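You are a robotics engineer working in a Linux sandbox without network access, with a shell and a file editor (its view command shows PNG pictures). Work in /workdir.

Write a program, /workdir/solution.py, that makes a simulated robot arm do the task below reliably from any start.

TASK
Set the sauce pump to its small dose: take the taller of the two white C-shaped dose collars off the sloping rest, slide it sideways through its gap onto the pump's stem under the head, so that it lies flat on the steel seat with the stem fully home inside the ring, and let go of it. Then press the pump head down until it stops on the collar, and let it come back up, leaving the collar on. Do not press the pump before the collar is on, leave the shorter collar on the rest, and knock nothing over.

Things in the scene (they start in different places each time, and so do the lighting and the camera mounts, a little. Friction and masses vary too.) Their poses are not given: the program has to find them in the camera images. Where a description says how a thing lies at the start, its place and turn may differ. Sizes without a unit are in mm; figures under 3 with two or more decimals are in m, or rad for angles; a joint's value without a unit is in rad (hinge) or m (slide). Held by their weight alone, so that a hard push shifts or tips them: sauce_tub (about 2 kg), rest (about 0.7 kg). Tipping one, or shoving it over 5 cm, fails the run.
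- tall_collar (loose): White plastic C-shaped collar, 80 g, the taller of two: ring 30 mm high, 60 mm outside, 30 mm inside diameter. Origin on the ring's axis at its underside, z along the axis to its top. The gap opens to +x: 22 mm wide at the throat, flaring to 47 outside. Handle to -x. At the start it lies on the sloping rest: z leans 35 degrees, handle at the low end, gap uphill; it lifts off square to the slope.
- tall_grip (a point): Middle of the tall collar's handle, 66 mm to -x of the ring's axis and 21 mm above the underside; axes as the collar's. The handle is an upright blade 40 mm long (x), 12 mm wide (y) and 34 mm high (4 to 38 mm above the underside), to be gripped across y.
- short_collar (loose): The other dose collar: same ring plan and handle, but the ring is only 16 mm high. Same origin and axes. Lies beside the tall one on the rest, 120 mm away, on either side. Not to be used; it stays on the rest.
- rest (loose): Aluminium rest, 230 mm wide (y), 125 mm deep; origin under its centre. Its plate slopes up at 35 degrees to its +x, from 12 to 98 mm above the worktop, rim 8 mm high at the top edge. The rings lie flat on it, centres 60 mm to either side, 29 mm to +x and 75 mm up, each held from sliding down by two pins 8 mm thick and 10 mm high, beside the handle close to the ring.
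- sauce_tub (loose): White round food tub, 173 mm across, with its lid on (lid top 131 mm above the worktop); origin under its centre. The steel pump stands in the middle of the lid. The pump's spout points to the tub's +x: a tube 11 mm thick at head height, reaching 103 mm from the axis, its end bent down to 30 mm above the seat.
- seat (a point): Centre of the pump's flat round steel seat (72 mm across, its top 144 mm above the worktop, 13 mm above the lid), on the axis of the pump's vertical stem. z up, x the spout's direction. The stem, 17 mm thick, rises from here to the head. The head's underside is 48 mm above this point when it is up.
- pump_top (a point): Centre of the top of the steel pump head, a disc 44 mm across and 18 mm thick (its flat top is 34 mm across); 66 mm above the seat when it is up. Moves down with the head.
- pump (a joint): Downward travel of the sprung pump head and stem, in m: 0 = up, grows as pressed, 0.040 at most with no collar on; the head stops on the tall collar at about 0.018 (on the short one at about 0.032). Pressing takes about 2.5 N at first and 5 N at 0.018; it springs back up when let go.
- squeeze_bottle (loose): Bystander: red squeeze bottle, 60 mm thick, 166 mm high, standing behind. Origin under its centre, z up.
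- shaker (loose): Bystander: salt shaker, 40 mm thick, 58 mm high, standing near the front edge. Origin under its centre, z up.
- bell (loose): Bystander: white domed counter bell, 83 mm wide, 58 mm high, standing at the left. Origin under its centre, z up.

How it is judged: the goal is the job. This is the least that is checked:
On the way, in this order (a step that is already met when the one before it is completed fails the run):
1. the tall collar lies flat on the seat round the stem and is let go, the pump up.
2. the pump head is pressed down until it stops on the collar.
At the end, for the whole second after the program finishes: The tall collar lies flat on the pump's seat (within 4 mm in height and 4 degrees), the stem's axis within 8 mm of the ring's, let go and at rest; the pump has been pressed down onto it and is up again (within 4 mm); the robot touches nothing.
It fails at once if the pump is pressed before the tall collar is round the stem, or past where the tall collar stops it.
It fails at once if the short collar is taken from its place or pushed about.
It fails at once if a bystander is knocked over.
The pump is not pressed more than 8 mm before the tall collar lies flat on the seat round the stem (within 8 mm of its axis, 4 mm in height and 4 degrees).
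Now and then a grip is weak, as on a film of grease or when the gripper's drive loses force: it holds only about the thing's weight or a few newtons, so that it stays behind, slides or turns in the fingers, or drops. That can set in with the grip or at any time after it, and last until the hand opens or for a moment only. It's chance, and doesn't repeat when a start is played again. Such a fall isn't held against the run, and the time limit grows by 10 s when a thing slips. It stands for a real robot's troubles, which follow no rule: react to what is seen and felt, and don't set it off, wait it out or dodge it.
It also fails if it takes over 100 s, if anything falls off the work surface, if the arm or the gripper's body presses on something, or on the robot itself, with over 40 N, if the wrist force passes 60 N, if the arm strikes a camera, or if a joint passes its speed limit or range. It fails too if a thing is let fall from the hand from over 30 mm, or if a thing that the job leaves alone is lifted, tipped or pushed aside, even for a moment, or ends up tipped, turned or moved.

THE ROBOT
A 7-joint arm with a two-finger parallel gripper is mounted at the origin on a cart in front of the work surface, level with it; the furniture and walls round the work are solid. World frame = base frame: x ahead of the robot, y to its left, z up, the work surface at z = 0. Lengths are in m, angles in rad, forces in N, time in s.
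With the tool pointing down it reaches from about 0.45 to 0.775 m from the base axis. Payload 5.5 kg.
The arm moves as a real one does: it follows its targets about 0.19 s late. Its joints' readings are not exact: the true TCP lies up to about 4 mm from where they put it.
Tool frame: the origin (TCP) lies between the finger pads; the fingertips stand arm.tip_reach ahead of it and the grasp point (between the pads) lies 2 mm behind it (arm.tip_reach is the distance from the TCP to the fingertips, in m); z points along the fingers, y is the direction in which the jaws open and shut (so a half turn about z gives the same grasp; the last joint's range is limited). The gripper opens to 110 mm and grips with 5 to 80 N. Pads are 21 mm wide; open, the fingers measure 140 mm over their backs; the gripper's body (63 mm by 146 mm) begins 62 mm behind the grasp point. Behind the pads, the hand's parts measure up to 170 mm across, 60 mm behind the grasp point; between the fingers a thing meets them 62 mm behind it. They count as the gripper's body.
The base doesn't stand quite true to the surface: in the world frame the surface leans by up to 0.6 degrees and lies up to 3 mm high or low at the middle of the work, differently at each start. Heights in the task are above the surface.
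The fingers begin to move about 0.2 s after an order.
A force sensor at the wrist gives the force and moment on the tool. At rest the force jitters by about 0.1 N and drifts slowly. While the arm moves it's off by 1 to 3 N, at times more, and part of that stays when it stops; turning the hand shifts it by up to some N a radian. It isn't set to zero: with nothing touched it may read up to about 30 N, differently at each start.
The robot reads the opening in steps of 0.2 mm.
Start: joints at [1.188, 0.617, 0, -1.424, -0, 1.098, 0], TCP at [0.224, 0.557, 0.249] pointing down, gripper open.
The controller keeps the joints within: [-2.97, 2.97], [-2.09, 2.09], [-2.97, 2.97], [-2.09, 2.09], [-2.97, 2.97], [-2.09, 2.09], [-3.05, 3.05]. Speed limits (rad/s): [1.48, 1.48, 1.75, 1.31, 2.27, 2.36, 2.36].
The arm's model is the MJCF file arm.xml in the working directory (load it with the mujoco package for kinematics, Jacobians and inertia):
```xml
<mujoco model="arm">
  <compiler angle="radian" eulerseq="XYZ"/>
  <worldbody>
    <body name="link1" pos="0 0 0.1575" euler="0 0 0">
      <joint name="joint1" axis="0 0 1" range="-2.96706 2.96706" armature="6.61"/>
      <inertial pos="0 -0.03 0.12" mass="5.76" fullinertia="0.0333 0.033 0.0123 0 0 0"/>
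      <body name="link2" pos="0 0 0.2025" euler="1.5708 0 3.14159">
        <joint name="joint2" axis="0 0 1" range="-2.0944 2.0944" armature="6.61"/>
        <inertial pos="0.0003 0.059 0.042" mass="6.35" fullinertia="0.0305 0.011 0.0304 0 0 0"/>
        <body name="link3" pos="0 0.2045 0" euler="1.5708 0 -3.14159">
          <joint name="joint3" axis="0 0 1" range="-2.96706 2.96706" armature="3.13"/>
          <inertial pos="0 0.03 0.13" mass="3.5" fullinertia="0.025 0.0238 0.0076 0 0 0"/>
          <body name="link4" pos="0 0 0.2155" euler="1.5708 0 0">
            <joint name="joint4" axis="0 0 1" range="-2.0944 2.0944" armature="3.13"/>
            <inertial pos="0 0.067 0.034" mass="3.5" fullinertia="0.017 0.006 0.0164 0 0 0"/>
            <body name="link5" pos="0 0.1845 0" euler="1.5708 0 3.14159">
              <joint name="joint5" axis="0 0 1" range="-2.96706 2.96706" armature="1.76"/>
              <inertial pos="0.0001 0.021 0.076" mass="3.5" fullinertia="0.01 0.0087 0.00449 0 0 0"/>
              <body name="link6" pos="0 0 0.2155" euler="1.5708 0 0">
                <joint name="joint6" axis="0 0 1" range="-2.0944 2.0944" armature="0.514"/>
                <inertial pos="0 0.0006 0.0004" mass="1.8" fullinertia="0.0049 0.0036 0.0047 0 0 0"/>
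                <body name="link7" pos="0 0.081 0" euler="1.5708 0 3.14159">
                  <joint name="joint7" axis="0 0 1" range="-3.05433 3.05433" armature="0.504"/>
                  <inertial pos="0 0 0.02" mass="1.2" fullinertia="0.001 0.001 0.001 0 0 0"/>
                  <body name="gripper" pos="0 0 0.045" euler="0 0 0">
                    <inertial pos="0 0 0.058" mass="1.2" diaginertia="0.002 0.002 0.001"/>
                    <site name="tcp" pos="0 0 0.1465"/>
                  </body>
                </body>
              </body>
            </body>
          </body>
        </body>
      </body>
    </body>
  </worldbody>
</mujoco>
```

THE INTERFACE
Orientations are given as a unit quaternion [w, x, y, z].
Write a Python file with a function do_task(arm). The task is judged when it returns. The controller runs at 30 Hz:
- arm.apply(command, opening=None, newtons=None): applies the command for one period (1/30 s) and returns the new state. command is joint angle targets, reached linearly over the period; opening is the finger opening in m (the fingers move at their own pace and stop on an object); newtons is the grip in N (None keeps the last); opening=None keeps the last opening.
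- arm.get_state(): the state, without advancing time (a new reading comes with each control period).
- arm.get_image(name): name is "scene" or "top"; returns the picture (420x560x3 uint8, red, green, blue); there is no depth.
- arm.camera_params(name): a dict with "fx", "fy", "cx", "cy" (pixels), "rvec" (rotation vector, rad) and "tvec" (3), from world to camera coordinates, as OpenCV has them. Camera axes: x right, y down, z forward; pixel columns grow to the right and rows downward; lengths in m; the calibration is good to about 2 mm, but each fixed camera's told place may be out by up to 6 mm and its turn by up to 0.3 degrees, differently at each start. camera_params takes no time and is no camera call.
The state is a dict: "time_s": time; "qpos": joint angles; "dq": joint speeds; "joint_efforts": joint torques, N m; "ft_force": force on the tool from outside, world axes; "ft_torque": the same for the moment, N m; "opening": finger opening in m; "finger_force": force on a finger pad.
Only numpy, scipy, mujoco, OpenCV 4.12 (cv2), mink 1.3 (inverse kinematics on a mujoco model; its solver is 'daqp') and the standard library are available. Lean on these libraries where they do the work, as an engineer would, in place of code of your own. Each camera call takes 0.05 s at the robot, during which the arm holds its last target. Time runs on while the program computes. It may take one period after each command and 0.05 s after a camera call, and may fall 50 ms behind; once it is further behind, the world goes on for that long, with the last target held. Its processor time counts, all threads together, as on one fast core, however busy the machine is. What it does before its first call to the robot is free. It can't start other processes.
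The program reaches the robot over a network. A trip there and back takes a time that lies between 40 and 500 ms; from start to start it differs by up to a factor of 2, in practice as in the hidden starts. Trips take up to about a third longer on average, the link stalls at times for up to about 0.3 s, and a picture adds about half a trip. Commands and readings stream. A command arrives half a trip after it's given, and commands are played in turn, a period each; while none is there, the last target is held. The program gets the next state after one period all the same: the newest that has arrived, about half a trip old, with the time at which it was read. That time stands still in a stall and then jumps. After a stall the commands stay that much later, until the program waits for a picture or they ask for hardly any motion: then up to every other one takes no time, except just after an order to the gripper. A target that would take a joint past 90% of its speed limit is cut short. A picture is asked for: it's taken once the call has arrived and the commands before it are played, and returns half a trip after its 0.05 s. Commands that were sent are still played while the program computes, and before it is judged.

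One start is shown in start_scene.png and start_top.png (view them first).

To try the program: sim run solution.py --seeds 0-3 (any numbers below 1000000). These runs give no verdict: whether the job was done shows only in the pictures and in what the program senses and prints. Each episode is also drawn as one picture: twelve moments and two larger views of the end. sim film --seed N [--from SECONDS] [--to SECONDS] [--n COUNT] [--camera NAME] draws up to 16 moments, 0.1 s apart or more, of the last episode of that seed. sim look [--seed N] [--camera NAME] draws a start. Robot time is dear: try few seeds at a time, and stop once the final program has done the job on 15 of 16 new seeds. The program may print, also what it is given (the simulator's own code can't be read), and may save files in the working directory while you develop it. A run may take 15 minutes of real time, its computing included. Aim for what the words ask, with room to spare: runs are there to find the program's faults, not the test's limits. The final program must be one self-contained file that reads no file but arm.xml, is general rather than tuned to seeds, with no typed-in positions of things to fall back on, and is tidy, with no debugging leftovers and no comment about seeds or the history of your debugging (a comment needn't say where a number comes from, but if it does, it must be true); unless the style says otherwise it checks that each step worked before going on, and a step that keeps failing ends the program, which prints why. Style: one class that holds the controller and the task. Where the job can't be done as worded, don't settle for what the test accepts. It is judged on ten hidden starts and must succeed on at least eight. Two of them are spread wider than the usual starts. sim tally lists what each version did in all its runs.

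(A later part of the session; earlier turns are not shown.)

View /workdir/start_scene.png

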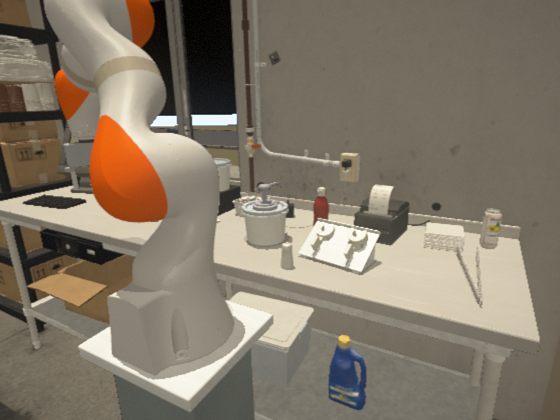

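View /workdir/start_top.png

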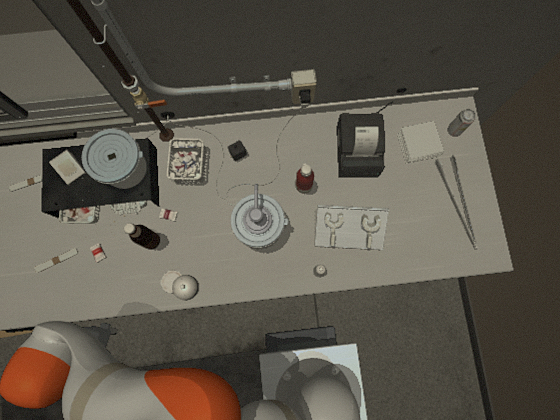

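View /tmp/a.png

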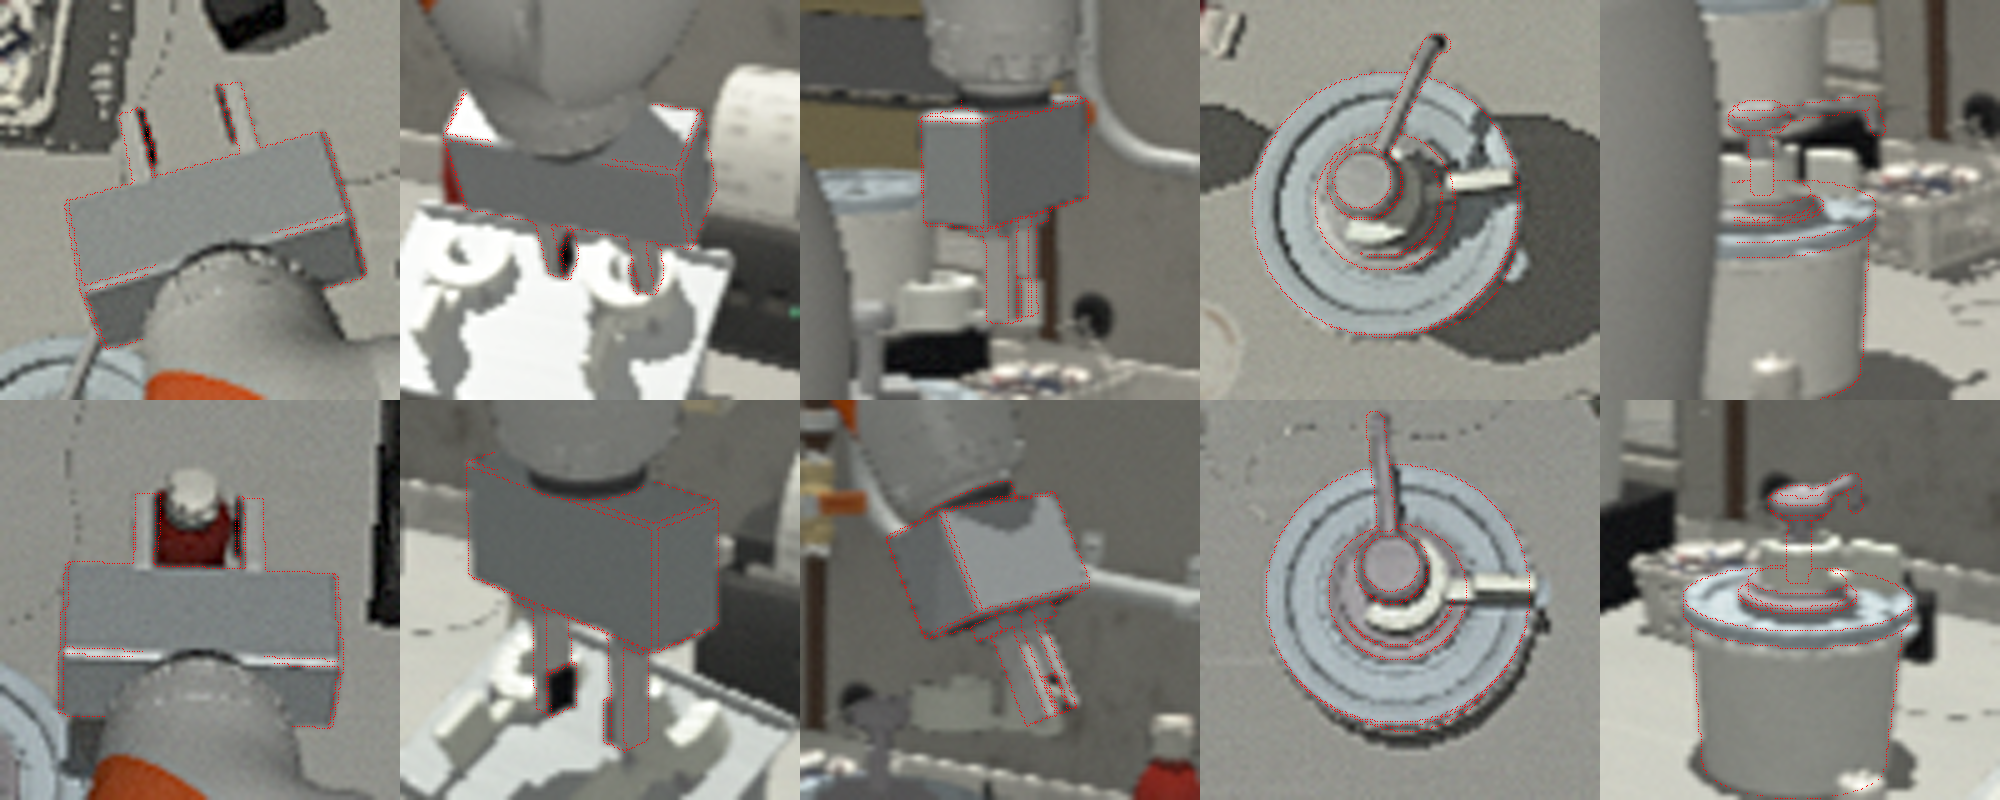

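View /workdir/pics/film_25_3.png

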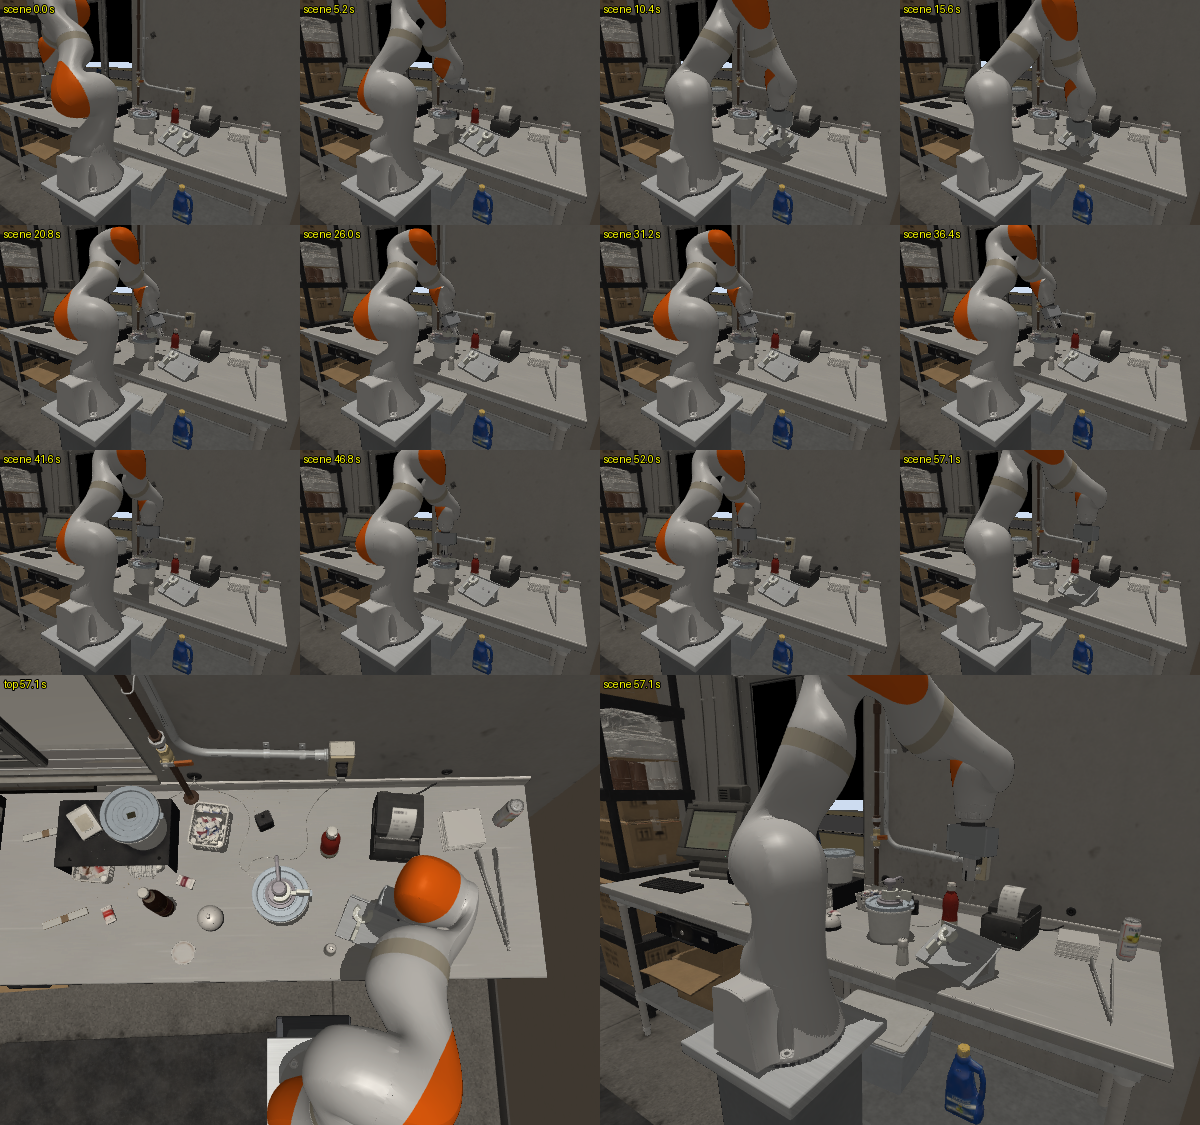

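```bash
cd /workdir; python - <<'E'
s=open('dev/p2.py').read()
def rep(a,b):
    global s
    assert a in s,a; s=s.replace(a,b)
s=s[:s.index("\n    # ---- Kinematics and planning")]
rep("        self.dbg = [f[0] for f in fits]\n","")
rep('''Things are found by matching the edges of a rendered model to the pictures. Sightings of the
hand tie the two cameras to the arm. Every contact is approached slowly under a force guard.
''','''Things are found by matching the edges of a rendered model to the pictures. Sightings of the
hand tie the two cameras to the arm. Contacts are approached slowly under a force guard. A collar
that slips is laid on the worktop, and one that is lost is looked for; then it is taken afresh.

Lengths are in metres, except in the shapes of build_model, which are in millimetres.
''')
rep("GRIP = 40               # newtons\n","HORN = 0.0186           # how far the tips of the C stand ahead of the ring's axis\nWEIGHT = 0.8            # of the collar, newtons\nGRIP = 40               # newtons\nLOOSE_GRIP = 6          # newtons; lets the collar pivot between the pads\n")
rep("HOVER = 0.007 ","HOVER = 0.006 ");rep("STANDOFF = 0.052","STANDOFF = 0.044")
rep("JOINT_RANGE = np.array([2.97, 2.09, 2.97, 2.09, 2.97, 2.09, 3.05]) - 0.015","JOINT_RANGE = np.array([2.97, 2.09, 2.97, 2.09, 2.97, 2.09, 3.05]) - 0.01")
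rep('''        self.opening, self.newtons = None, None
''','''        self.opening = self.state["opening"]
        self.order = ()
''')
rep('''        self.side = 1
''','''        self.first = {}
        self.side = 1
''')
rep('''    def put(self, name, T):
''','''    def put(self, name, T):
''')
rep('''    def put_rest(self, rest):''','''    def seat(self, yaw=0.0):
        return self.on_table(self.xy["tub"], yaw) @ pose(SEAT_Z * Z)

    def put_collar(self, T):
        self.put("tall", T)

    def put_tub(self, T):
        self.put("tub", T)

    def put_rest(self, rest):''')
rep('''        def put(T):
            self.put("tub", T)
        T = self.search(top, ["tub"], put, [pose(MIDDLE)], self.within_reach(top, 0.13))[0][1]
        T = self.settle_on_table(top, ["tub"], put, T)[0]
''','''        mask = self.within_reach(top, 0.13)
        T = self.search(top, ["tub"], self.put_tub, [pose(MIDDLE)], mask)[0][1]
        T = self.settle([top], ["tub"], self.put_tub, T)[0]
''')
rep('self.settle_on_table(top, ["tub"], put, T)','self.settle([top], ["tub"], self.put_tub, T)')
rep('self.settle_on_table(top, ["tall", "short"], self.put_rest, start)','self.settle([top], ["tall", "short"], self.put_rest, start)')
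rep('''            start = self.slide(top, self.edges("top", ["tall", "short"]), 2)[0] @ rough
            start[2, 3] = 0
''','''            shift = self.slide(top, self.edges("top", ["tall", "short"]), 2)[0][:3, 3]
            start = shifted(rough, shift * (1, 1, 0))
''')
a=s.index("    def settle_on_table(");b=s.index("    # ---- Finding the things")
s=s[:a]+'''    def settle(self, views, groups, put, T, slides=(X, Y), turns=(Z,)):
        """Refine a thing's frame by sliding along and turning about the given axes."""
        def motion(x):
            turn = turn_about(T[:3, 3], x[len(slides):] @ np.array(turns) / 60)
            return shifted(turn, x[:len(slides)] @ np.array(slides) / 1000)

        for _ in range(2):
            put(T)
            pairs = [(view, self.edges(view.camera, groups)) for view in views]
            pairs = [pair for pair in pairs if len(pair[1].points) > 40]
            if not pairs:
                return T, 0.0
            step, score = self.refine(pairs, motion, len(slides) + len(turns))
            T = step @ T
        put(T)
        return T, score

    def changes(self, view, keep=False):
        """The view with the edges faded out that were there at the start, but for a mask."""
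        difference = view.large - self.first[view.camera].large
        share = np.clip(1.6 * edge_field(difference, 1.0)[0] / (view.size + 0.7) - 0.4, 0, 1)
        kept = np.broadcast_to(keep, view.image.shape[:2]).repeat(2, 0).repeat(2, 1)
        field = view.field * np.maximum(share, kept)[..., None]
        return SimpleNamespace(**{**vars(view), "field": field, "coarse": None})

'''+s[b:]
rep('''        if not hasattr(view, "coarse"):''','''        if view.coarse is None:''')
rep('''image=image, size=size,
                               field=direction * strength[..., None],''','''image=image, large=large, size=size,
                               field=direction * strength[..., None], coarse=None,''')
rep('''            return -np.mean([self.match(view, edges, moved) for view, edges in pairs])
''','''            return -sum(share * self.match(*pair, moved) for share, pair in zip(shares, pairs))

        counts = np.array([len(edges.points) for _, edges in pairs])
        shares = counts / counts.sum()
''')
rep('''    def at_height(self, camera, pixels, z):
        eye, rays = self.eye(camera), self.rays(camera, pixels)
        return eye + rays * (z - eye[2]) / rays[..., 2:]
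''','''    def on_plane(self, camera, pixels, point, normal):
        eye, rays = self.eye(camera), self.rays(camera, pixels)
        return eye + rays * ((point - eye) @ normal / (rays @ normal))[..., None]

    def at_height(self, camera, pixels, z):
        return self.on_plane(camera, pixels, z * Z, Z)
''')
rep("def search(self, view, groups, put, frames, mask):","def search(self, view, groups, put, frames, mask, normal=Z):")
rep('''"""Try each frame at every place of the mask; return (match, frame) pairs, best first."""
''','''"""Slide each frame in its plane over the mask; return (match, frame) pairs, best first."""
        if not mask.any():
            return []
''')
rep("place = self.at_height(view.camera, pixel + shift, centre[2])","place = self.on_plane(view.camera, pixel + shift, centre, normal)")
rep('''top, scene = self.first = [self.look(name) for name in CAMERAS]
''','''top, scene = (self.look(name) for name in CAMERAS)
        self.first = dict(top=top, scene=scene)
''')
rep('''noise=noise, score=score))''','''noise=noise, groups=groups))''')
rep('''    def across(self, view, edges, start):''','''    def across(self, view, start):''')
rep("self.across(view, edges, start)","self.across(view, start)");rep("self.across(view, tops, motion)","self.across(view, motion)")
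rep('''        mask &= self.within_reach(top, 0.3) & self.mask(top, lambda p: self.at_height("top", p, 0.1)[..., 0] > 0.55)
        count, _, stats, centres = cv2.connectedComponentsWithStats(mask.astype(np.uint8))
        if count > 1:
            largest = 1 + stats[1:, cv2.CC_STAT_AREA].argmax()
            self.put("bottle", self.on_table(self.at_height("top", centres[largest], 0.09)))
''','''        mask &= self.within_reach(top, 0.3)
        _, _, stats, centres = cv2.connectedComponentsWithStats(mask.astype(np.uint8))
        places = self.at_height("top", centres[1:], 0.09)
        bearing = heading(self.tool()[:3, 3])
        blobs = [(area, place) for area, place in zip(stats[1:, cv2.CC_STAT_AREA], places)
                 if abs(heading(place) - bearing) > 0.5]
        if blobs:
            self.put("bottle", self.on_table(max(blobs, key=lambda blob: blob[0])[1]))
''')
rep('''    def find_bottle(self, top):
''','''    def find_bottle(self, top):
        """The bottle is the largest red patch away from the arm."""
''')
rep('''    def find_rest(self, top, scene):
''','''    def find_rest(self, top, scene):
        """Find the rest, and tell the collars apart by where their upper edges lie."""
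''')
s+='''
    def follow_tub(self, top):
        """Start the tub's sightings anew if it has been pushed."""
        before = self.standing("tub")
        T, score = self.settle([top], ["tub"], self.put_tub, before)
        if score > MATCH and np.linalg.norm((T - before)[:3, 3]) > 0.0025:
            self.xy["tub"][:] = T[:2, 3]
            self.sightings = [s for s in self.sightings if s.groups != ["tub"]]
            self.sight(top, ["tub"], lambda: self.standing("tub"), 1, 0.2)
            self.calibrate()
        self.put_tub(self.standing("tub"))

    def find_collar(self, expected):
        """Move aside and find the loose collar: where it is expected, or else anywhere."""
        self.set_fingers(OPEN)
        bearing = max(0.9, heading(self.xy["tub"]) + 0.55)
        self.travel(pose(rotvec=bearing * Z) @ pose((0.5, 0, 0.3), np.pi * Y))
        top, scene = self.still_look("top"), self.look("scene")
        return self.locate_collar(top, scene, expected)

    def locate_collar(self, top, scene, expected):
        self.tool_at(top.q + self.joint_error, top.opening)
        home = self.slot(self.standing("rest"), self.side)
        self.put_collar(home)
        self.follow_tub(top)
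        views = []
        for view in (top, scene):
            centre = self.project(view.camera, transform(home, (-0.03, 0, 0.015)))
            near_home = self.mask(view, lambda pixels: np.linalg.norm(pixels - centre, axis=2) < 20)
            views.append(self.changes(view, near_home))

        def fit(T, normal):
            along = np.cross(Y, normal) / np.linalg.norm(np.cross(Y, normal))
            return self.settle(views, ["tall"], self.put_collar, T,
                               (along, np.cross(normal, along)), (normal,))

        fits = [] if expected is None else [fit(expected, expected[:3, 2])]
        if not fits or fits[0][1] < SURE:
            fits += [fit(T, normal) for T, normal in self.guess_collar(views[0])]
            for T, _ in sorted(fits, key=lambda pair: -pair[1])[:3]:
                T, score = self.settle(views, ["tall"], self.put_collar, T, np.eye(3), np.eye(3))
                fits.append((T, score - 0.07))
        collar, score = max(fits, key=lambda pair: pair[1], default=(None, 0))
        if score < MATCH:
            raise RuntimeError("the collar is not to be seen")
        self.put_collar(collar)
        return collar

    def guess_collar(self, top):
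        """Likely frames of the collar, each with the normal of what it would lie on."""
        upright = np.eye(4)
        inverted = pose(0.032 * Z, np.radians(7) * Y) @ pose(rotvec=np.pi * X)
        on_horns = pose(HORN * Z, np.pi / 2 * Y)
        on_side = [pose(0.03 * Z, np.radians(-16) * Y) @ pose(rotvec=roll * X)
                   for roll in (np.pi / 2, -np.pi / 2)]
        rest = self.standing("rest")
        self.put_collar(pose(-Z))
        over_rest, over_tub = self.shows(top, ["rest"]), self.shows(top, ["tub"])
        short = self.project("top", transform(self.slot(rest, -self.side), (-0.02, 0, 0.015)))
        free = self.within_reach(top, 0.02) & ~self.shows(top, ["short"])
        free &= self.mask(top, lambda pixels: np.linalg.norm(pixels - short, axis=2) > 10)
        surfaces = ((self.on_table(MIDDLE), free & ~over_rest & ~over_tub,
                     [upright, inverted, on_horns, *on_side]),
                    (self.slot(rest, 0), free & over_rest, [upright, inverted]),
                    (self.seat() @ pose(-0.006 * Z), over_tub, [upright, inverted]))
        guesses = []
        for surface, mask, attitudes in surfaces:
            for attitude in attitudes:
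                frames = [surface @ pose(rotvec=yaw * Z) @ attitude
                          for yaw in np.radians(np.arange(0, 360, 12))]
                found = self.search(top, ["tall"], self.put_collar, frames, mask, surface[:3, 2])
                guesses += [(score, T, surface[:3, 2]) for score, T in found[:2]]
        return [guess[1:] for guess in sorted(guesses, key=lambda guess: -guess[0])[:7]]

    def see_grip(self, view, grip):
        """The grip as the scene picture shows it: the collar can turn and slide between the pads."""
        tool = self.tool_at(view.q + self.joint_error, view.opening)
        view, jaw_axis, expected = self.changes(view), tool[:3, 1], tool @ np.linalg.inv(grip)

        def fit(T):
            return self.settle([view], ["tall"], self.put_collar, T,
                               (tool[:3, 0], tool[:3, 2]), (jaw_axis,))

        collar, score = fit(expected)
        if score < SURE:
            guesses = []
            for turn in np.radians(np.arange(-120, 121, 10)):
                T = turn_about(tool[:3, 3], turn * jaw_axis) @ expected
                self.put_collar(T)
                edges = self.edges("scene", ["tall"], step=1.0)
                if len(edges.points) > 40:
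                    shift, match = self.scan(view, edges, -5, 5)
                    centre = edges.points.mean(0)
                    pixel = self.project("scene", centre) + shift
                    place = self.on_plane("scene", pixel, centre, jaw_axis)
                    guesses.append((match, shifted(T, place - centre)))
            for _, T in sorted(guesses, key=lambda guess: -guess[0])[:4]:
                T, match = fit(T)
                if match > score + 0.05:
                    collar, score = T, match
        return np.linalg.inv(collar) @ tool if score > MATCH else grip

    # ---- Kinematics and planning ----

    def tool(self):
        """The commanded tool frame."""
        return self.tool_at(self.command + self.joint_error)

    def solve(self, T, seed=None):
        """Joint angles that put the tool at T, or None."""
        if seed is None:
            base = heading(T[:3, 3] - 0.27 * T[:3, 2])
            twist = wrapped(base - heading(T[:3, 1]) + np.pi / 2)
            seed = np.array([base, 0.7, 0, -1.6, 0, 0.8, twist])
        self.solver.update(np.clip(seed, 0.02 - JOINT_RANGE, JOINT_RANGE - 0.02))
        self.tool_task.set_target(mink.SE3.from_matrix(T))
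        for _ in range(30):
            step = mink.solve_ik(self.solver, [self.tool_task, self.posture_task], 1.0, "daqp",
                                 damping=1e-5, limits=self.limits)
            self.solver.integrate_inplace(step, min(1.0, 0.4 / (np.abs(step).max() + 1e-9)))
            if np.abs(step).max() < 1e-3:
                break
        error = self.tool_task.compute_error(self.solver) * [1, 1, 1, 0.1, 0.1, 0.1]
        return self.solver.q.copy() if np.linalg.norm(error) < 3e-4 else None

    def gap(self, groups, others):
        """The least distance, up to 3 cm, from some groups of the model to the things in others."""
        mine, theirs, far = self.geoms(groups), self.geoms(others), 0.03
        theirs = theirs[self.model.body_mocapid[self.model.geom_bodyid[theirs]] >= 0]
        centres, radii = self.data.geom_xpos, self.model.geom_rbound
        apart = np.linalg.norm(centres[mine, None] - centres[theirs], axis=2)
        near = np.argwhere(apart < radii[mine, None] + radii[theirs] + far)
        gaps = (mujoco.mj_geomDistance(self.model, self.data, mine[i], theirs[j], far, None)
                for i, j in near)
        # MuJoCo can return an exact 0 for boxes that are apart but have parallel faces.
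        return min((gap for gap in gaps if gap != 0), default=far)

    def workable(self, frames, margin, opening=OPEN):
        """Whether the hand can go through the frames in one posture, clear of the obstacles."""
        q = None
        for T in frames:
            q = self.solve(T, q)
            if q is None or abs(q[6]) > 2.95 or abs(q[3]) > 2.065:
                return False
            self.tool_at(q, opening)
            if self.gap(["hand"], OBSTACLES) < margin:
                return False
        return True

    @staticmethod
    def grip_frame(lean, flip=0.0):
        """The tool in the collar's frame. Leaning over the ring, it holds the handle further back."""
        back = np.clip(lean / np.radians(28), 0, 1)
        pads = (-0.060 - 0.015 * back, 0, 0.0195 + 0.0035 * np.cos(lean) + 0.0065 * back)
        return pose(pads, (np.pi + lean) * Y) @ pose(PAD_BEHIND_TCP * Z, flip * Z)

    def fitting_frame(self, way, grip, x, z, y=0.0):
        """The tool frame that holds the ring at (x, y, z) from the seat, on the given way in."""
        nose_up = turn_about((-0.03, 0, 0), -way.pitch * Y)
        return self.seat(way.yaw) @ pose((x, y, z)) @ nose_up @ grip

    def plan_fitting(self, grip):
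        """A way to slide the collar on with this grip, or None.

        It should show the collar's side to the scene camera, and hold the collar level; its nose
        is raised only as far as needed to keep a leaning hand off the pump's head."""
        best = heading(self.seat()[:3, 3] - self.eye("scene")) + np.radians(55)
        for turn in sorted(np.radians(np.arange(-120, 76, 15)), key=abs):
            for pitch in np.radians([0, 5, 9]):
                way = SimpleNamespace(yaw=best + turn, pitch=pitch)
                places = ((0, 0), (-STANDOFF, HOVER), (-0.06, 0.06))
                if self.workable([self.fitting_frame(way, grip, *p) for p in places], 0.006):
                    return way
        return None

    def plan_showing(self, way, grip):
        """A tool frame near the pump in which the arm does not hide the collar."""
        frames = [self.fitting_frame(way, grip, -back, 0.06) for back in (0.06, 0.1, 0.14, 0.18)]
        for T in frames:
            if self.workable([T], 0.01):
                front = transform(T @ np.linalg.inv(grip), [(0.035, 0, 0.015), (0, 0, -0.04)])
                depth = self.cast("scene", self.rays("scene", self.project("scene", front)), ["other"])[1]
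                if (depth > np.linalg.norm(front - self.eye("scene"), axis=1) - 0.05).all():
                    return T
        return frames[0]

    def lift_frames(self, collar, grip):
        """Tool frames from the grasp away: square off what the collar lies on, and clear of the pump."""
        grasp = collar @ grip
        stem = transform(np.linalg.inv(collar), self.seat()[:3, 3])
        if np.linalg.norm(stem[:2]) < STANDOFF and abs(stem[2]) < 0.02:
            free = shifted(grasp, HOVER * Z)
            out = shifted(free, (stem[0] - STANDOFF - 0.005) * collar[:3, 0])
            return [grasp, free, out, shifted(out, 0.05 * Z)]
        free = shifted(grasp, 0.013 * (collar[:3, 2] if collar[2, 2] > 0.7 else Z))
        outward = np.r_[grasp[:2, 3] / np.linalg.norm(grasp[:2, 3]), 0]
        return [grasp, free, shifted(free, 0.05 * Z + 0.004 * outward)]

    def plan_pick(self, collar):
        """A grip that can take the collar: if possible, one that can also fit it."""
        leans = [0, 5, 10, 15, 20, 24, 28, 32, 36, 40, 44, 50, *range(-15, -181, -15)]
        fallback = None
        for lean, flip in itertools.product(np.radians(leans), (0, np.pi)):
            grip = self.grip_frame(lean, flip)
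            frames = self.lift_frames(collar, grip)
            if angle_between(frames[0][:3, 2], -Z) < np.radians(42) and self.workable(frames, 0.003):
                if lean > -0.9 and self.plan_fitting(grip):
                    return grip
                fallback = grip if fallback is None else fallback
        if fallback is None:
            raise RuntimeError("no grip reaches the collar")
        return fallback

    def free_spots(self):
        """Places on the bare worktop, the roomiest and nearest first."""
        top = self.first["top"]
        busy = edge_field(top.image.astype(np.float32), 1.5)[0] > 2.2
        busy |= self.shows(top, ["rest", "tub", "short"])
        room = cv2.distanceTransform((~busy).astype(np.uint8), cv2.DIST_L2, 5)
        pixels = np.argwhere(room[::4, ::4] > 12)[:, ::-1] * 4
        places = self.at_height("top", pixels, 0)
        metres = room[pixels[:, 1], pixels[:, 0]] * self.eye("top")[2] / self.lens["top"]["fx"]
        merit = np.minimum(metres, 0.085) - 0.05 * np.linalg.norm(places - self.tool()[:3, 3], axis=1)
        radius = np.linalg.norm(places, axis=1)
        usable = (radius > 0.47) & (radius < 0.7) & (np.abs(places[:, 1]) < 0.9 * places[:, 0])
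        return places[usable][np.argsort(-merit[usable])]

    def plan_laying(self, grip):
        """Tool frames that roll a drooping collar flat on the worktop, about the tips of its C."""
        collar = self.tool() @ np.linalg.inv(grip)
        droop = np.arctan2(-collar[2, 0], collar[2, 2]) if collar[2, 2] > -0.5 else np.pi
        droop = np.clip(droop, 0, np.radians(78))
        back_lean = np.arctan2(grip[0, 2], -grip[2, 2]) % (2 * np.pi)
        tilt = wrapped(back_lean - droop)
        straighten = tilt - np.clip(tilt, -0.9, 0.4) if droop > 0.2 else 0.0
        pads = transform(grip, -PAD_BEHIND_TCP * Z)
        spots = self.free_spots()
        for spot in spots[:120:4]:
            for turn in np.radians([60, -60, 90, -90, 20, -20, 130, -130]):
                flat = self.on_table(spot, heading(spot) + turn) @ pose(0.03 * X)
                frames = []
                for left in np.linspace(1, 0, 7 if droop > 0.05 else 1):
                    roll = turn_about(HORN * X, left * droop * Y)
                    hand = turn_about(pads, (1 - left) * (droop + straighten) * Y) @ grip
                    T = flat @ roll @ hand
                    frames.append(shifted(T, max(0, 0.02 - (T[2, 3] - flat[2, 3])) * Z))
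                above = [shifted(T, 0.05 * Z) for T in (frames[0], frames[-1])]
                if self.workable([above[0], *frames[::3], above[1]], 0.002):
                    self.put_collar(flat)
                    if self.gap(["tall"], ["rest", "tub", "short"]) > 0.025:
                        return flat, frames
        raise RuntimeError("there is no room to lay the collar down")

    # ---- Motion ----

    def tick(self, q=None):
        """One control period, towards true joint angles q or at the last target."""
        if q is not None:
            self.command = np.clip(q - self.joint_error, -JOINT_RANGE, JOINT_RANGE)
        self.state = self.arm.apply(self.command, *self.order)
        self.order = ()

    def hold(self, seconds):
        """Keep the target; return the mean wrist force over the last part of the time."""
        forces = []
        for _ in range(round(seconds * RATE)):
            self.tick()
            forces.append(self.state["ft_force"])
        return np.mean(forces[-9:], axis=0)

    def arrive(self, rest=0.2):
        """Wait until the readings show the arm at its target; return the wrist force there."""
        for _ in range(2 * RATE):
            self.tick()
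            if np.abs(self.state["qpos"] - self.command).max() < 6e-4:
                break
        return self.hold(rest)

    def still_look(self, camera):
        self.hold(0.5)
        return self.look(camera)

    def set_fingers(self, opening, newtons=None):
        self.opening, self.order = opening, (opening, newtons)

    def move_fingers(self, opening, newtons=None):
        """Order an opening and wait until the fingers are there or stand on something."""
        self.set_fingers(opening, newtons)
        start, readings = self.state["opening"], []
        for _ in range(2 * RATE):
            self.tick()
            readings.append(self.state["opening"])
            there = abs(readings[-1] - opening) < 0.002
            stopped = readings[-1] < start - 0.003 and self.state["finger_force"] > 0.3
            if (there or stopped) and len(readings) > 5 and np.ptp(readings[-5:]) < 5e-4:
                break

    def lost(self):
        """Whether the fingers have closed past the thickness of the handle."""
        return self.state["opening"] < BLADE / 2

    @staticmethod
    def along(path, share):
        at = (len(path) - 1) * share
        index = min(int(at), len(path) - 2)
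        return path[index] + (at - index) * (path[index + 1] - path[index])

    def play(self, path, seconds, stop=None):
        """Stream a joint path smoothly. If stop() comes true, brake along it and return False."""
        steepest = np.abs(np.diff(path, axis=0) / JOINT_SPEED).max() * (len(path) - 1)
        step = 1 / int(max(seconds, 2.6 * steepest, 0.2) * RATE)
        t, pace = 0.0, 1.0
        while t < 1 and pace > 0:
            t = min(1.0, t + step * pace)
            self.tick(self.along(path, t ** 3 * (10 - 15 * t + 6 * t * t)))
            if pace < 1 or (stop and stop()):
                pace -= 0.125
        return pace == 1

    def straight(self, frames):
        """The joint path on which the tool goes straight from frame to frame, and its length."""
        start, path, total = self.tool(), [self.command + self.joint_error], 0.0
        for T in frames:
            shift = T[:3, 3] - start[:3, 3]
            turn = Rotation.from_matrix(T[:3, :3] @ start[:3, :3].T).as_rotvec()
            length = max(np.linalg.norm(shift), 0.1 * np.linalg.norm(turn), 1e-4)
            for t in np.linspace(0, 1, int(length / 0.012) + 2)[1:]:
                between = shifted(turn_about(start[:3, 3], t * turn) @ start, t * shift)
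                path.append(self.solve(between, path[-1]))
                if path[-1] is None:
                    raise RuntimeError("a straight move leaves the arm's reach")
            start, total = T, total + length
        return np.array(path), total

    def line(self, T, speed, stop=None):
        path, length = self.straight([T])
        return self.play(path, length / speed + 0.25, stop)

    def travel(self, T, grip=None):
        """Move the tool to T through free space; return False if the held collar is lost.

        A held collar is carried high enough to clear the rest even if it swings down."""
        start, goal, here = self.command + self.joint_error, self.solve(T), self.tool()
        if goal is None:
            raise RuntimeError("a pose is out of reach")

        def clear(q):
            if grip is None:
                self.tool_at(q, max(self.state["opening"], self.opening))
                return self.gap(["hand"], [*OBSTACLES, "tall"]) > 0.008
            self.put_collar(self.tool_at(q, BLADE) @ np.linalg.inv(grip))
            return self.gap(["hand", "tall"], OBSTACLES) > 0.008

        for height in ((0, 0.21, 0.27, 0.33) if grip is None else (0.21, 0.27, 0.33)):
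            lifts = [self.solve(shifted(F, (height - F[2, 3]) * Z), q)
                     for F, q in ((here, start), (T, goal)) if F[2, 3] < height - 0.01]
            legs = list(itertools.pairwise([start, *(q for q in lifts if q is not None), goal]))
            if all(clear(q) for leg in legs for q in np.linspace(*leg, 14)[2:-1]):
                break
        else:
            raise RuntimeError("there is no clear way to the next pose")
        for a, b in legs:
            distance = np.linalg.norm(self.tool_at(a)[:3, 3] - self.tool_at(b)[:3, 3])
            if not self.play([a, b], 0.45 + distance / 0.4, None if grip is None else self.lost):
                return False
        return True

    def feel(self, T, lead, limit, zero, yield_=True):
        """Creep straight to T, until the wrist force differs from zero by limit.

        The target never runs more than lead ahead of the readings, which bounds the force however
        late they come. Returns None, or the contact: its force and the tool positions read just
        before and after it. If yield_ is set, the arm then goes back to where it was felt."""
        start = self.tool()[:3, 3]
        path, length = self.straight([T])
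        direction = (T[:3, 3] - start) / length
        sent, before, touching = 0.0, start, []
        for _ in range(round((3 + 2 * length / lead) * RATE)):
            place = self.tool_at(self.state["qpos"] + self.joint_error)[:3, 3]
            force = self.state["ft_force"] - zero
            reached = (place - start) @ direction
            if np.linalg.norm(force) < limit:
                before, touching = place, []
                if reached > length - min(2e-4, lead / 2):
                    return None
                sent = np.clip(reached + lead, sent, min(length, sent + 2.5 * lead / RATE))
            else:
                touching.append((force, place, self.state["qpos"] + self.joint_error))
                if len(touching) == 3:
                    if yield_:
                        self.play([self.command + self.joint_error, touching[0][2]], 0.2)
                    return SimpleNamespace(force=force, before=before, after=touching[0][1])
            self.tick(self.along(path, sent / length))
        return None

    # ---- The steps ----

    def say(self, text):
        print(f"{self.state['time_s']:5.1f} s  {text}")

    def show_hand(self):
        """Hold the hand out, tilted, for the top camera."""
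        self.set_fingers(OPEN)
        self.line(shifted(self.tool(), 0.07 * Z), 0.25)
        for turn in (0.25, 0.4, 0.1):
            bearing = heading(self.xy["tub"]) - turn
            self.travel(pose(rotvec=bearing * Z) @ pose((0.69, 0, 0.29), np.radians(120) * Y))
            if self.sight_hand(self.still_look("top")):
                return
        raise RuntimeError("the hand is not to be seen from above")

    def pick(self, collar, recheck):
        """Take the collar by its handle; return the grip, or None if it did not come along."""
        grip = self.plan_pick(collar)
        self.put_collar(collar)
        self.travel(shifted(self.lift_frames(collar, grip)[1], 0.05 * Z))
        if recheck:
            on_rest = np.linalg.inv(self.standing("rest")) @ collar
            self.sight_hand(self.still_look("scene"))
            collar = self.standing("rest") @ on_rest
        grasp, free, *away = self.lift_frames(collar, grip)
        near = shifted(grasp, 0.028 * Z)
        self.line(near, 0.07)
        zero = self.arrive(0.3)
        if self.feel(grasp, 0.015, 4, zero):
            self.say("the fingers met something on the way to the handle")
        elif self.take_hold(free, zero):
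            for T in away:
                self.line(T, 0.1, self.lost)
            return grip
        self.move_fingers(OPEN)
        self.line(shifted(self.tool(), 0.06 * Z), 0.1)
        return None

    def take_hold(self, free, zero):
        """Close on the handle and lift it to free; put it back unless its weight is felt."""
        grasp = self.tool()
        self.move_fingers(0, GRIP)
        if abs(self.state["opening"] - BLADE) > 0.003 or self.state["finger_force"] < GRIP / 2:
            self.say("the grip is not sound")
            return False
        self.line(free, 0.03)
        carried = (zero - self.arrive(0.35))[2]
        if self.lost():
            self.say("the handle slid out of the fingers")
            return False
        if carried < 0.45 * WEIGHT:
            self.say(f"the hand carries only {carried:.2f} N")
            self.line(grasp, 0.02)
            return False
        return True

    def deliver(self, grip):
        """Carry the collar to the pump and fit it, or else lay it down.

        Returns where the collar should now be, or None if it has been lost."""
        for _ in range(3):
            way = self.plan_fitting(grip)
            if way is None:
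                break
            if not self.travel(self.plan_showing(way, grip), grip):
                return None
            view = self.still_look("scene")
            if self.lost():
                return None
            self.sight_hand(view)
            seen = self.see_grip(view, grip)
            turned = angle_between(seen[:3, 2], grip[:3, 2])
            slid = np.linalg.norm((seen - grip)[:3, 3])
            grip = seen
            if turned > np.radians(4) or slid > 0.006:
                self.say(f"the collar has turned {np.degrees(turned):.0f} degrees "
                         f"and slid {1000 * slid:.0f} mm in the fingers")
                if turned > np.radians(20) or slid > 0.012:
                    break
            elif self.slide_on(way, grip):
                self.let_go(-0.03 * self.seat(way.yaw)[:3, 0])
                return self.seat(way.yaw)
            if self.lost():
                return None
        return self.lay_down(grip)

    def slide_on(self, way, grip):
        """Slide the collar round the stem and lower it on to the seat; if blocked, back out."""
        side, axes = 0.0, self.seat(way.yaw)[:3, :3]

        def at(x, z):
            return self.fitting_frame(way, grip, x, z, side)

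        self.line(at(-STANDOFF - 0.004, 0.045), 0.1)
        self.line(at(-STANDOFF, 0.015), 0.06)
        zero = self.arrive()
        contact = self.feel(at(-STANDOFF, HOVER), 0.008, 1.5, zero)
        contact = contact or self.feel(at(-0.022, HOVER), 0.012, 1.5, zero)
        for _ in range(0 if contact else 4):
            contact = self.feel(at(0, HOVER), 0.0035, 1.5, zero)
            if contact is None or self.lost():
                break
            ahead, across, up = contact.force @ axes
            if abs(across) < 0.25 * abs(ahead) or abs(up) > np.hypot(ahead, across):
                break
            self.say("the stem is off the middle of the gap; stepping sideways")
            self.line(shifted(self.tool(), -0.004 * axes[:, 0]), 0.02)
            side += np.copysign(0.0025, across)
            self.line(shifted(self.tool(), np.copysign(0.0025, across) * axes[:, 1]), 0.02)
            zero = self.arrive()
        if contact is None and not self.lost():
            zero = self.hold(0.2)
            if not self.feel(at(0, 0.0025), 0.003, 1.5, zero):
                self.feel(at(0, -0.004), 0.001, 1.5, zero)
            return True
        self.say("the collar does not slide on; backing out")
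        depth = (self.tool() - at(-STANDOFF - 0.01, HOVER))[:3, 3] @ axes[:, 0]
        self.line(shifted(self.tool(), -depth * axes[:, 0]), 0.04)
        self.line(at(-0.06, 0.06), 0.08)
        return False

    def let_go(self, retreat=0.0):
        self.hold(0.3)
        self.move_fingers(OPEN)
        if self.state["opening"] < OPEN - 0.005:
            raise RuntimeError("the fingers do not open")
        self.line(shifted(self.tool(), 0.075 * Z + retreat), 0.12)

    def lay_down(self, grip):
        """Lay the collar flat on the worktop; return where, or None if it is lost on the way."""
        self.say("laying the collar down to take it afresh")
        flat, frames = self.plan_laying(grip)
        if not self.travel(shifted(frames[0], 0.05 * Z), grip):
            return None
        self.line(shifted(frames[0], 0.02 * Z), 0.06)
        zero = self.arrive()
        self.set_fingers(0, LOOSE_GRIP if len(frames) > 1 else GRIP)
        self.feel(shifted(frames[0], -0.003 * Z), 0.005, 1.5, zero)
        if len(frames) > 1:
            early = (self.tool() - frames[0])[2, 3] - 0.001
            shares = np.linspace(1, 0, len(frames))
            path, length = self.straight([shifted(T, share * early * Z)
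                                          for T, share in zip(frames[1:], shares[1:])])
            self.play(path, 0.5 + length / 0.05,
                      lambda: np.linalg.norm(self.state["ft_force"] - zero) > 15)
        self.let_go()
        self.put_collar(flat)
        return flat

    def push_over(self, collar):
        """Tip a collar that stands on its side on to its underside, with the closed fingers."""
        self.say("the collar stands on its side; tipping it over")
        centre = transform(collar, 0.015 * Z)
        for flip in (0, np.pi):
            frames = [pose(centre, heading(-collar[:3, 2]) * Z)
                      @ pose((x, 0, z + self.arm.tip_reach), np.pi * Y) @ pose(rotvec=flip * Z)
                      for x, z in ((-0.036, 0.06), (-0.036, 0.017), (0.012, 0.017), (0, 0.07))]
            if self.workable(frames, 0.005, opening=0):
                break
        else:
            raise RuntimeError("the collar stands on its side where the hand cannot get at it")
        self.set_fingers(0)
        self.travel(frames[0])
        zero = self.arrive()
        for T in frames[1:3]:
            if self.feel(T, 0.025, 4, zero):
                break
        self.line(frames[3], 0.1)

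    def is_seated(self, collar):
        stem = transform(np.linalg.inv(collar), self.seat()[:3, 3])
        return (np.linalg.norm(stem[:2]) < 0.0065 and stem[0] < 0.005 and abs(stem[2]) < 0.004
                and angle_between(collar[:3, 2], Z) < np.radians(6))

    def fit_collar(self):
        collar = self.slot(self.standing("rest"), self.side)
        for attempt in range(6):
            if abs(collar[2, 1]) > 0.8:
                self.push_over(collar)
                expected = None
            else:
                grip = self.pick(collar, recheck=attempt == 0)
                expected = collar if grip is None else self.deliver(grip)
                if expected is None:
                    self.say("the collar has dropped")
            self.put_collar(pose(-Z) if expected is None else expected)
            collar = self.find_collar(expected)
            if self.is_seated(collar):
                return
        raise RuntimeError("the collar is still not on the seat after six tries")

    def press(self):
        """Press the head down to its stop with the closed fingers and let it come back up."""
        down = self.seat(heading(self.xy["tub"])) @ pose(rotvec=np.pi * Y)
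        top = shifted(down, (HEAD_TOP + self.arm.tip_reach) * Z)

        def below(place, depth):
            return shifted(top, (place[2] - top[2, 3] - depth) * Z)

        self.set_fingers(0)
        self.travel(shifted(top, 0.03 * Z))
        for _ in range(2):
            self.line(shifted(top, 0.005 * Z), 0.06)
            zero = self.arrive()
            head = self.feel(shifted(top, -0.007 * Z), 0.003, 1.3, zero)
            stop = None
            if head:
                self.line(below(head.before, STROKE - 0.002), 0.02)
                self.arrive(0.05)
                stop = self.feel(below(head.after, STROKE + 0.0015), 0.0006, 8, zero, yield_=False)
            if stop:
                self.hold(0.3)
                self.line(below(head.after, 0.002), 0.025)
                followed = (self.arrive() - zero)[2] > 1
                self.line(shifted(top, 0.04 * Z), 0.06)
                self.arrive()
                if not followed:
                    raise RuntimeError("the head did not come back up")
                self.say(f"the head stopped after {1000 * (head.after - stop.after)[2]:.1f} mm "
                         "and is up again")
                return
        self.line(shifted(top, 0.04 * Z), 0.05)
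        raise RuntimeError("the head was not felt to stop on the collar")

    def run(self):
        self.survey()
        self.say(f"the tall collar is the {'left' if self.side > 0 else 'right'} one")
        self.show_hand()
        self.fit_collar()
        self.say("the collar is on the seat")
        self.press()


def do_task(arm):
    try:
        PumpTask(arm).run()
    except RuntimeError as reason:
        print(f"Giving up: {reason}.")
'''
rep('''        return self.sight(view, ["hand"], frame, reach=6, noise=0.25)
''','''        seen = self.sight(view, ["hand"], frame, reach=6, noise=0.25)
        self.calibrate()
        return seen
''')
rep('''    def sight_hand(self, view):
        def frame():
            return self.tool_at(view.q + self.joint_error, view.opening)
''','''    def sight_hand(self, view):
        """Recalibrate on the hand, if the picture shows it."""
        def frame():
            return self.tool_at(view.q + self.joint_error, view.opening)

''')
rep("BORDER = 100 ","SURE = 0.55             # edge match that needs no search for a better one\nBORDER = 100 ")
rep("tall=4, short=5)\n",'tall=4, short=5)\nOBSTACLES = ["other", "rest", "tub", "short"]\n')
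open('solution.py','w').write(s)
E
cat > dev/wrap.py <<'E'

import sys,pickle,time,traceback
class Rec:
    def __init__(s,arm): s.a=arm;s.tip_reach=arm.tip_reach;s.log=[];s.pics=[]
    def get_state(s): return s.a.get_state()
    def camera_params(s,n): return s.a.camera_params(n)
    def get_image(s,n):
        im=s.a.get_image(n);s.pics.append((n,im,s.a.get_state()));return im
    def apply(s,c,opening=None,newtons=None):
        st=s.a.apply(c,opening,newtons);s.log.append((np.array(c),opening,newtons,st));return st
_task=do_task
_init=PumpTask.__init__;_inst=[]
def _i(s,a): _inst.append(s);_init(s,a)
PumpTask.__init__=_i
def _trace(name,fmt):
    f=getattr(PumpTask,name)
    def g(s,*a,**k):
        r=f(s,*a,**k);x=fmt(s,r,*a,**k)
        if x: s.say(f'  [{name}] {x}')
        return r
    setattr(PumpTask,name,g)
def _p(T): return f'{(T[:3,3]*1000).round(1)} {np.degrees(Rotation.from_matrix(T[:3,:3]).as_rotvec()).round(1)}'
_sc=[]
_trace('settle',lambda s,r,v,g,*a:_sc.append(round(float(r[1]),2)) if g==['tall'] else None)
def _pop():
    r=list(_sc);_sc.clear();return r
_trace('see_grip',lambda s,r,v,g:f'{_p(g@np.linalg.inv(r))} {_pop()}')
_trace('locate_collar',lambda s,r,t,v,e:f'{_p(r)} rel {None if e is None else _p(np.linalg.inv(e)@r)} {_pop()}')
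_trace('plan_pick',lambda s,r,c:f'lean {np.degrees(np.arctan2(-r[0,2],-r[2,2])):.0f} at {c[:2,3].round(3)} tub {s.xy["tub"].round(3)}')
_trace('take_hold',lambda s,r,f,z:f'{r} carried {(z-np.mean([l[3]["ft_force"] for l in s.arm.log[-9:]],0)).round(2)}')
_trace('feel',lambda s,r,T,*a,**k:r and f'{r.force.round(1)} short by {((r.after-T[:3,3])*1000).round(1)}')
_trace('slide_on',lambda s,r,w,g:f'{r} yaw {np.degrees(w.yaw):.0f} pitch {np.degrees(w.pitch):.0f}')
def do_task(arm):
    r=Rec(arm);st=arm.get_state()
    try: _task(r)
    except Exception: print(traceback.format_exc())
    t=_inst[-1];name=f'data/run_{int(abs(t.lens["top"]["tvec"][0])*1e7)%100000:05d}.pkl'
    print(name,[(s.camera[0]+s.groups[0][0],*(t.project(s.camera,transform(s.frame(),s.anchor))-s.pixel).round(1).tolist()) for s in t.sightings])
    pickle.dump(dict(log=r.log,pics=r.pics,state=st,top_p=t.lens['top'],scene_p=t.lens['scene'],est=t.estimate,yaw=t.yaw,side=t.side),open(name,'wb'))
E
cat > dev/probe.py <<'E'

# dev only: measure the true offset of the ring from the stem by touch
_so=PumpTask.slide_on
def _probe(s,way,grip):
    ok=_so(s,way,grip)
    if not ok: return ok
    end=s.tool();at=lambda x,y:s.fitting_frame(way,grip,x,HOVER,y);ax=s.seat(way.yaw)[:3,:3];o=at(0,0)[:3,3];r=[]
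    for x,y in((0,.012),(0,-.012),(.012,0)):
        s.line(at(x/6,y/6),.02);z=s.arrive();c=s.feel(at(x,y),.0015,1.0,z)
        r.append(((c.before+c.after)/2-o)@ax*1000 if c else np.full(3,np.nan))
    s.say(f'PROBE ring lateral error {-(r[0][1]+r[1][1])/2:.1f} (width {r[0][1]-r[1][1]:.1f}) along {6.5-r[2][0]:.1f}')
    s.line(at(0,0),.02);s.line(end,.01);s.arrive()
    return ok
PumpTask.slide_on=_probe
E
sed -i 's/t.first\b/t.first.values()/' dev/off.py; cat > dev/plan.py <<'E'
from off import *
import solution as S
for f in sorted(glob.glob('data/cap_*')):
    t=S.PumpTask(Fake(pickle.load(open(f,'rb'))));t.survey();C=t.slot(t.standing('rest'),t.side);t0=time.process_time()
    G=t.plan_pick(C);t1=time.process_time();w=t.plan_fitting(G)
    print(t.data.body('bottle').xpos.round(2),round(np.degrees(S.angle_between(G[:3,2],-S.Z))),w and (round(np.degrees(w.yaw)),round(np.degrees(w.pitch)),np.linalg.norm((t.plan_showing(w,G)@np.linalg.inv(G))[:2,3]-t.xy['tub']).round(2)),t.solve(C@G).round(2),round(t1-t0,2),t.free_spots()[0].round(2))
E
OMP_NUM_THREADS=1 python dev/plan.py; cat solution.py dev/wrap.py dev/probe.py > dev/try.py; sim run dev/try.py --seeds 0-1
```

```text
[ 0.73 -0.05  0.  ] 0 (95, 0, np.float64(0.06)) [-0.9   0.87  0.47 -1.96 -0.09 -0.13 -0.57] 0.03 [0.48 0.03 0.  ]
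[0.66 0.02 0.  ] 36 (91, 5, np.float64(0.06)) [-0.33  0.68 -0.   -2.02 -0.    0.46 -0.17] 0.1 [0.62 0.31 0.  ]
[0.66 0.02 0.  ] 0 (89, 0, np.float64(0.06)) [-0.93  0.86  0.49 -2.03 -0.13 -0.17 -0.58] 0.02 [0.42 0.23 0.  ]
[ 0.74 -0.05  0.  ] 28 (87, 0, np.float64(0.06)) [-0.53  0.68  0.02 -2.04  0.01  0.31 -0.14] 0.08 [0.42 0.23 0.  ]
[ 0.69 -0.03  0.  ] 0 (94, 0, np.float64(0.06)) [-1.27  0.96  0.72 -2.03  0.07  0.08 -1.31] 0.03 [0.62 0.31 0.  ]
[ 0.7  -0.06  0.  ] 0 (95, 0, np.float64(0.06)) [-1.05  0.99  0.61 -1.76  0.12  0.15 -1.15] 0.02 [0.57 0.1  0.  ]
[ 0.68 -0.06  0.  ] 0 (95, 0, np.float64(0.06)) [-1.09  0.89  0.43 -1.86 -0.05 -0.08 -0.56] 0.02 [0.6  0.08 0.  ]
[ 0.67 -0.03  0.  ] 0 (90, 0, np.float64(0.06)) [-0.76  0.86  0.42 -1.95 -0.1  -0.15 -0.49] 0.02 [0.42 0.3  0.  ]
[ 0.75 -0.1   0.  ] 24 (92, 0, np.float64(0.06)) [-0.58  0.69  0.13 -2.03  0.06  0.26 -0.57] 0.11 [0.62 0.08 0.  ]
[ 0.75 -0.1   0.  ] 0 (93, 0, np.float64(0.06)) [-0.99  0.85  0.34 -1.9  -0.08 -0.14 -0.4 ] 0.03 [0.47 0.08 0.  ]
[ 0.71 -0.04  0.  ] 0 (88, 0, np.float64(0.06)) [-0.68  0.81  0.34 -2.03 -0.13 -0.23 -0.35] 0.03 [0.51 0.28 0.  ]
[ 0.73 -0.08  0.  ] 10 (90, 0, np.float64(0.06)) [-0.63  0.76  0.29 -2.01  0.    0.   -0.48] 0.08 [0.41 0.3  0.  ]
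[ 0.71 -0.05  0.  ] 0 (95, 0, np.float64(0.06)) [-1.23  0.97  0.68 -1.91  0.1   0.13 -1.28] 0.03 [0.55 0.1  0.  ]
[ 0.68 -0.08  0.  ] 15 (93, 0, np.float64(0.06)) [-0.72  0.73  0.18 -2.    0.03  0.1  -0.39] 0.07 [0.61 0.1  0.  ]
[ 0.66 -0.04  0.  ] 40 (102, 5, np.float64(0.06)) [-0.04  0.68 -0.03 -2.02 -0.03  0.52  2.78] 0.32 [0.44 0.2  0.  ]
[ 0.71 -0.06  0.  ] 10 (90, 0, np.float64(0.06)) [-0.37  0.74 -0.04 -2.02  0.   -0.04  0.07] 0.03 [0.41 0.31 0.  ]
[ 0.66 -0.07  0.  ] 40 (45, 9, np.float64(0.06)) [-0.22  0.67 -0.04 -2.03 -0.04  0.51 -0.48] 0.19 [0.41 0.31 0.  ]
[ 0.64 -0.11  0.  ] 0 (89, 0, np.float64(0.06)) [-1.08  0.91  0.6  -1.98 -0.05 -0.06 -0.85] 0.02 [0.42 0.31 0.  ]
[ 0.68 -0.1   0.  ] 20 (90, 0, np.float64(0.06)) [-0.57  0.71  0.18 -2.    0.06  0.21 -0.59] 0.08 [0.41 0.27 0.  ]
[0.65 0.04 0.  ] 20 (91, 0, np.float64(0.06)) [-0.41  0.71  0.24 -2.04  0.08  0.21 -0.77] 0.09 [0.42 0.31 0.  ]
seed 0: ran (67.53 s, 2.24 s of it while the program computed)
  peaks (forces smoothed over 0.04 s; joint_speed as a share of its limit): {'wrist_N': 15.99, 'joint_speed': 0.71}
  printed:
      1.2 s  the tall collar is the right one
      5.6 s    [plan_pick] lean -0 at [ 0.586 -0.206] tub [0.581 0.161]
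     15.1 s    [take_hold] True carried [ 0.01 -0.02  1.17]
     19.8 s    [see_grip] [-0.4 -0.   1.9] [-0.  -0.8 -0. ] [0.91]
     32.1 s    [feel] [-0.1 -0.1  1.6] short by [-0.  -0.   0.6]
     32.1 s    [slide_on] True yaw 89 pitch 0
     35.9 s    [feel] [ 2.2 -0.3 -0.5] short by [ 5.9 -0.1 -0. ]
     39.9 s    [feel] [-2.3  0.   0.3] short by [-6.   0.1 -0. ]
     43.4 s    [feel] [-0.1 -2.2  0.2] short by [-0.1 -7.1 -0.1]
     43.4 s  PROBE ring lateral error -0.1 (width 12.0) along 1.6
     50.9 s    [locate_collar] [575.7 158.2 149.2] [ 2.6  3.1 87.6] rel [-1.2  3.8  4.2] [ 3.6  0.6 -1.8] [0.53, 0.0, 0.0, 0.0, 0.0, 0.0, 0.37, 0.04, 0.64, 0.45, 0.05]
     50.9 s  the collar is on the seat
     56.4 s    [feel] [-0.3 -0.5  2.4] short by [0.  0.  9.5]
     62.0 s    [feel] [-2.  -0.1  9. ] short by [0.1 0.1 1.5]
     65.8 s  the head stopped after 18.0 mm and is up again
    data/run_06838.pkl [('tt', 0.1, 0.0), ('sr', -0.0, -0.1), ('tt', -0.1, 0.0), ('st', 0.5, 0.3), ('th', 0.1, -0.0), ('sh', 0.3, -0.2), ('sh', -0.5, 0.2)]
seed 1: ran (20.87 s, 1.84 s of it while the program computed)
  peaks (forces smoothed over 0.04 s; joint_speed as a share of its limit): {'wrist_N': 3.46, 'joint_speed': 0.69}
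  printed:
      1.2 s  the tall collar is the left one
      5.6 s    [plan_pick] lean 36 at [ 0.488 -0.158] tub [0.495 0.144]
     14.5 s    [take_hold] True carried [-0.2   0.02  1.43]
     18.4 s    [see_grip] [-5.2  0.  90.5] [  0.  -52.5   0. ] [0.45, 1.05, 0.45, 0.32, 0.44]
     18.4 s  the collar has turned 52 degrees and slid 20 mm in the fingers
     18.4 s  laying the collar down to take it afresh
    Giving up: there is no room to lay the collar down.
    data/run_12487.pkl [('tt', -0.0, -0.0), ('sr', 0.0, 0.0), ('tt', -0.0, 0.0), ('st', 0.1, -0.0), ('th', 0.1, -0.1), ('sh', 0.1, -0.1), ('sh', -0.2, 0.1)]
seed 0 drawn, picture: /workdir/pics/film_27_0.png
seed 1 drawn, picture: /workdir/pics/film_27_1.png
2 run
```

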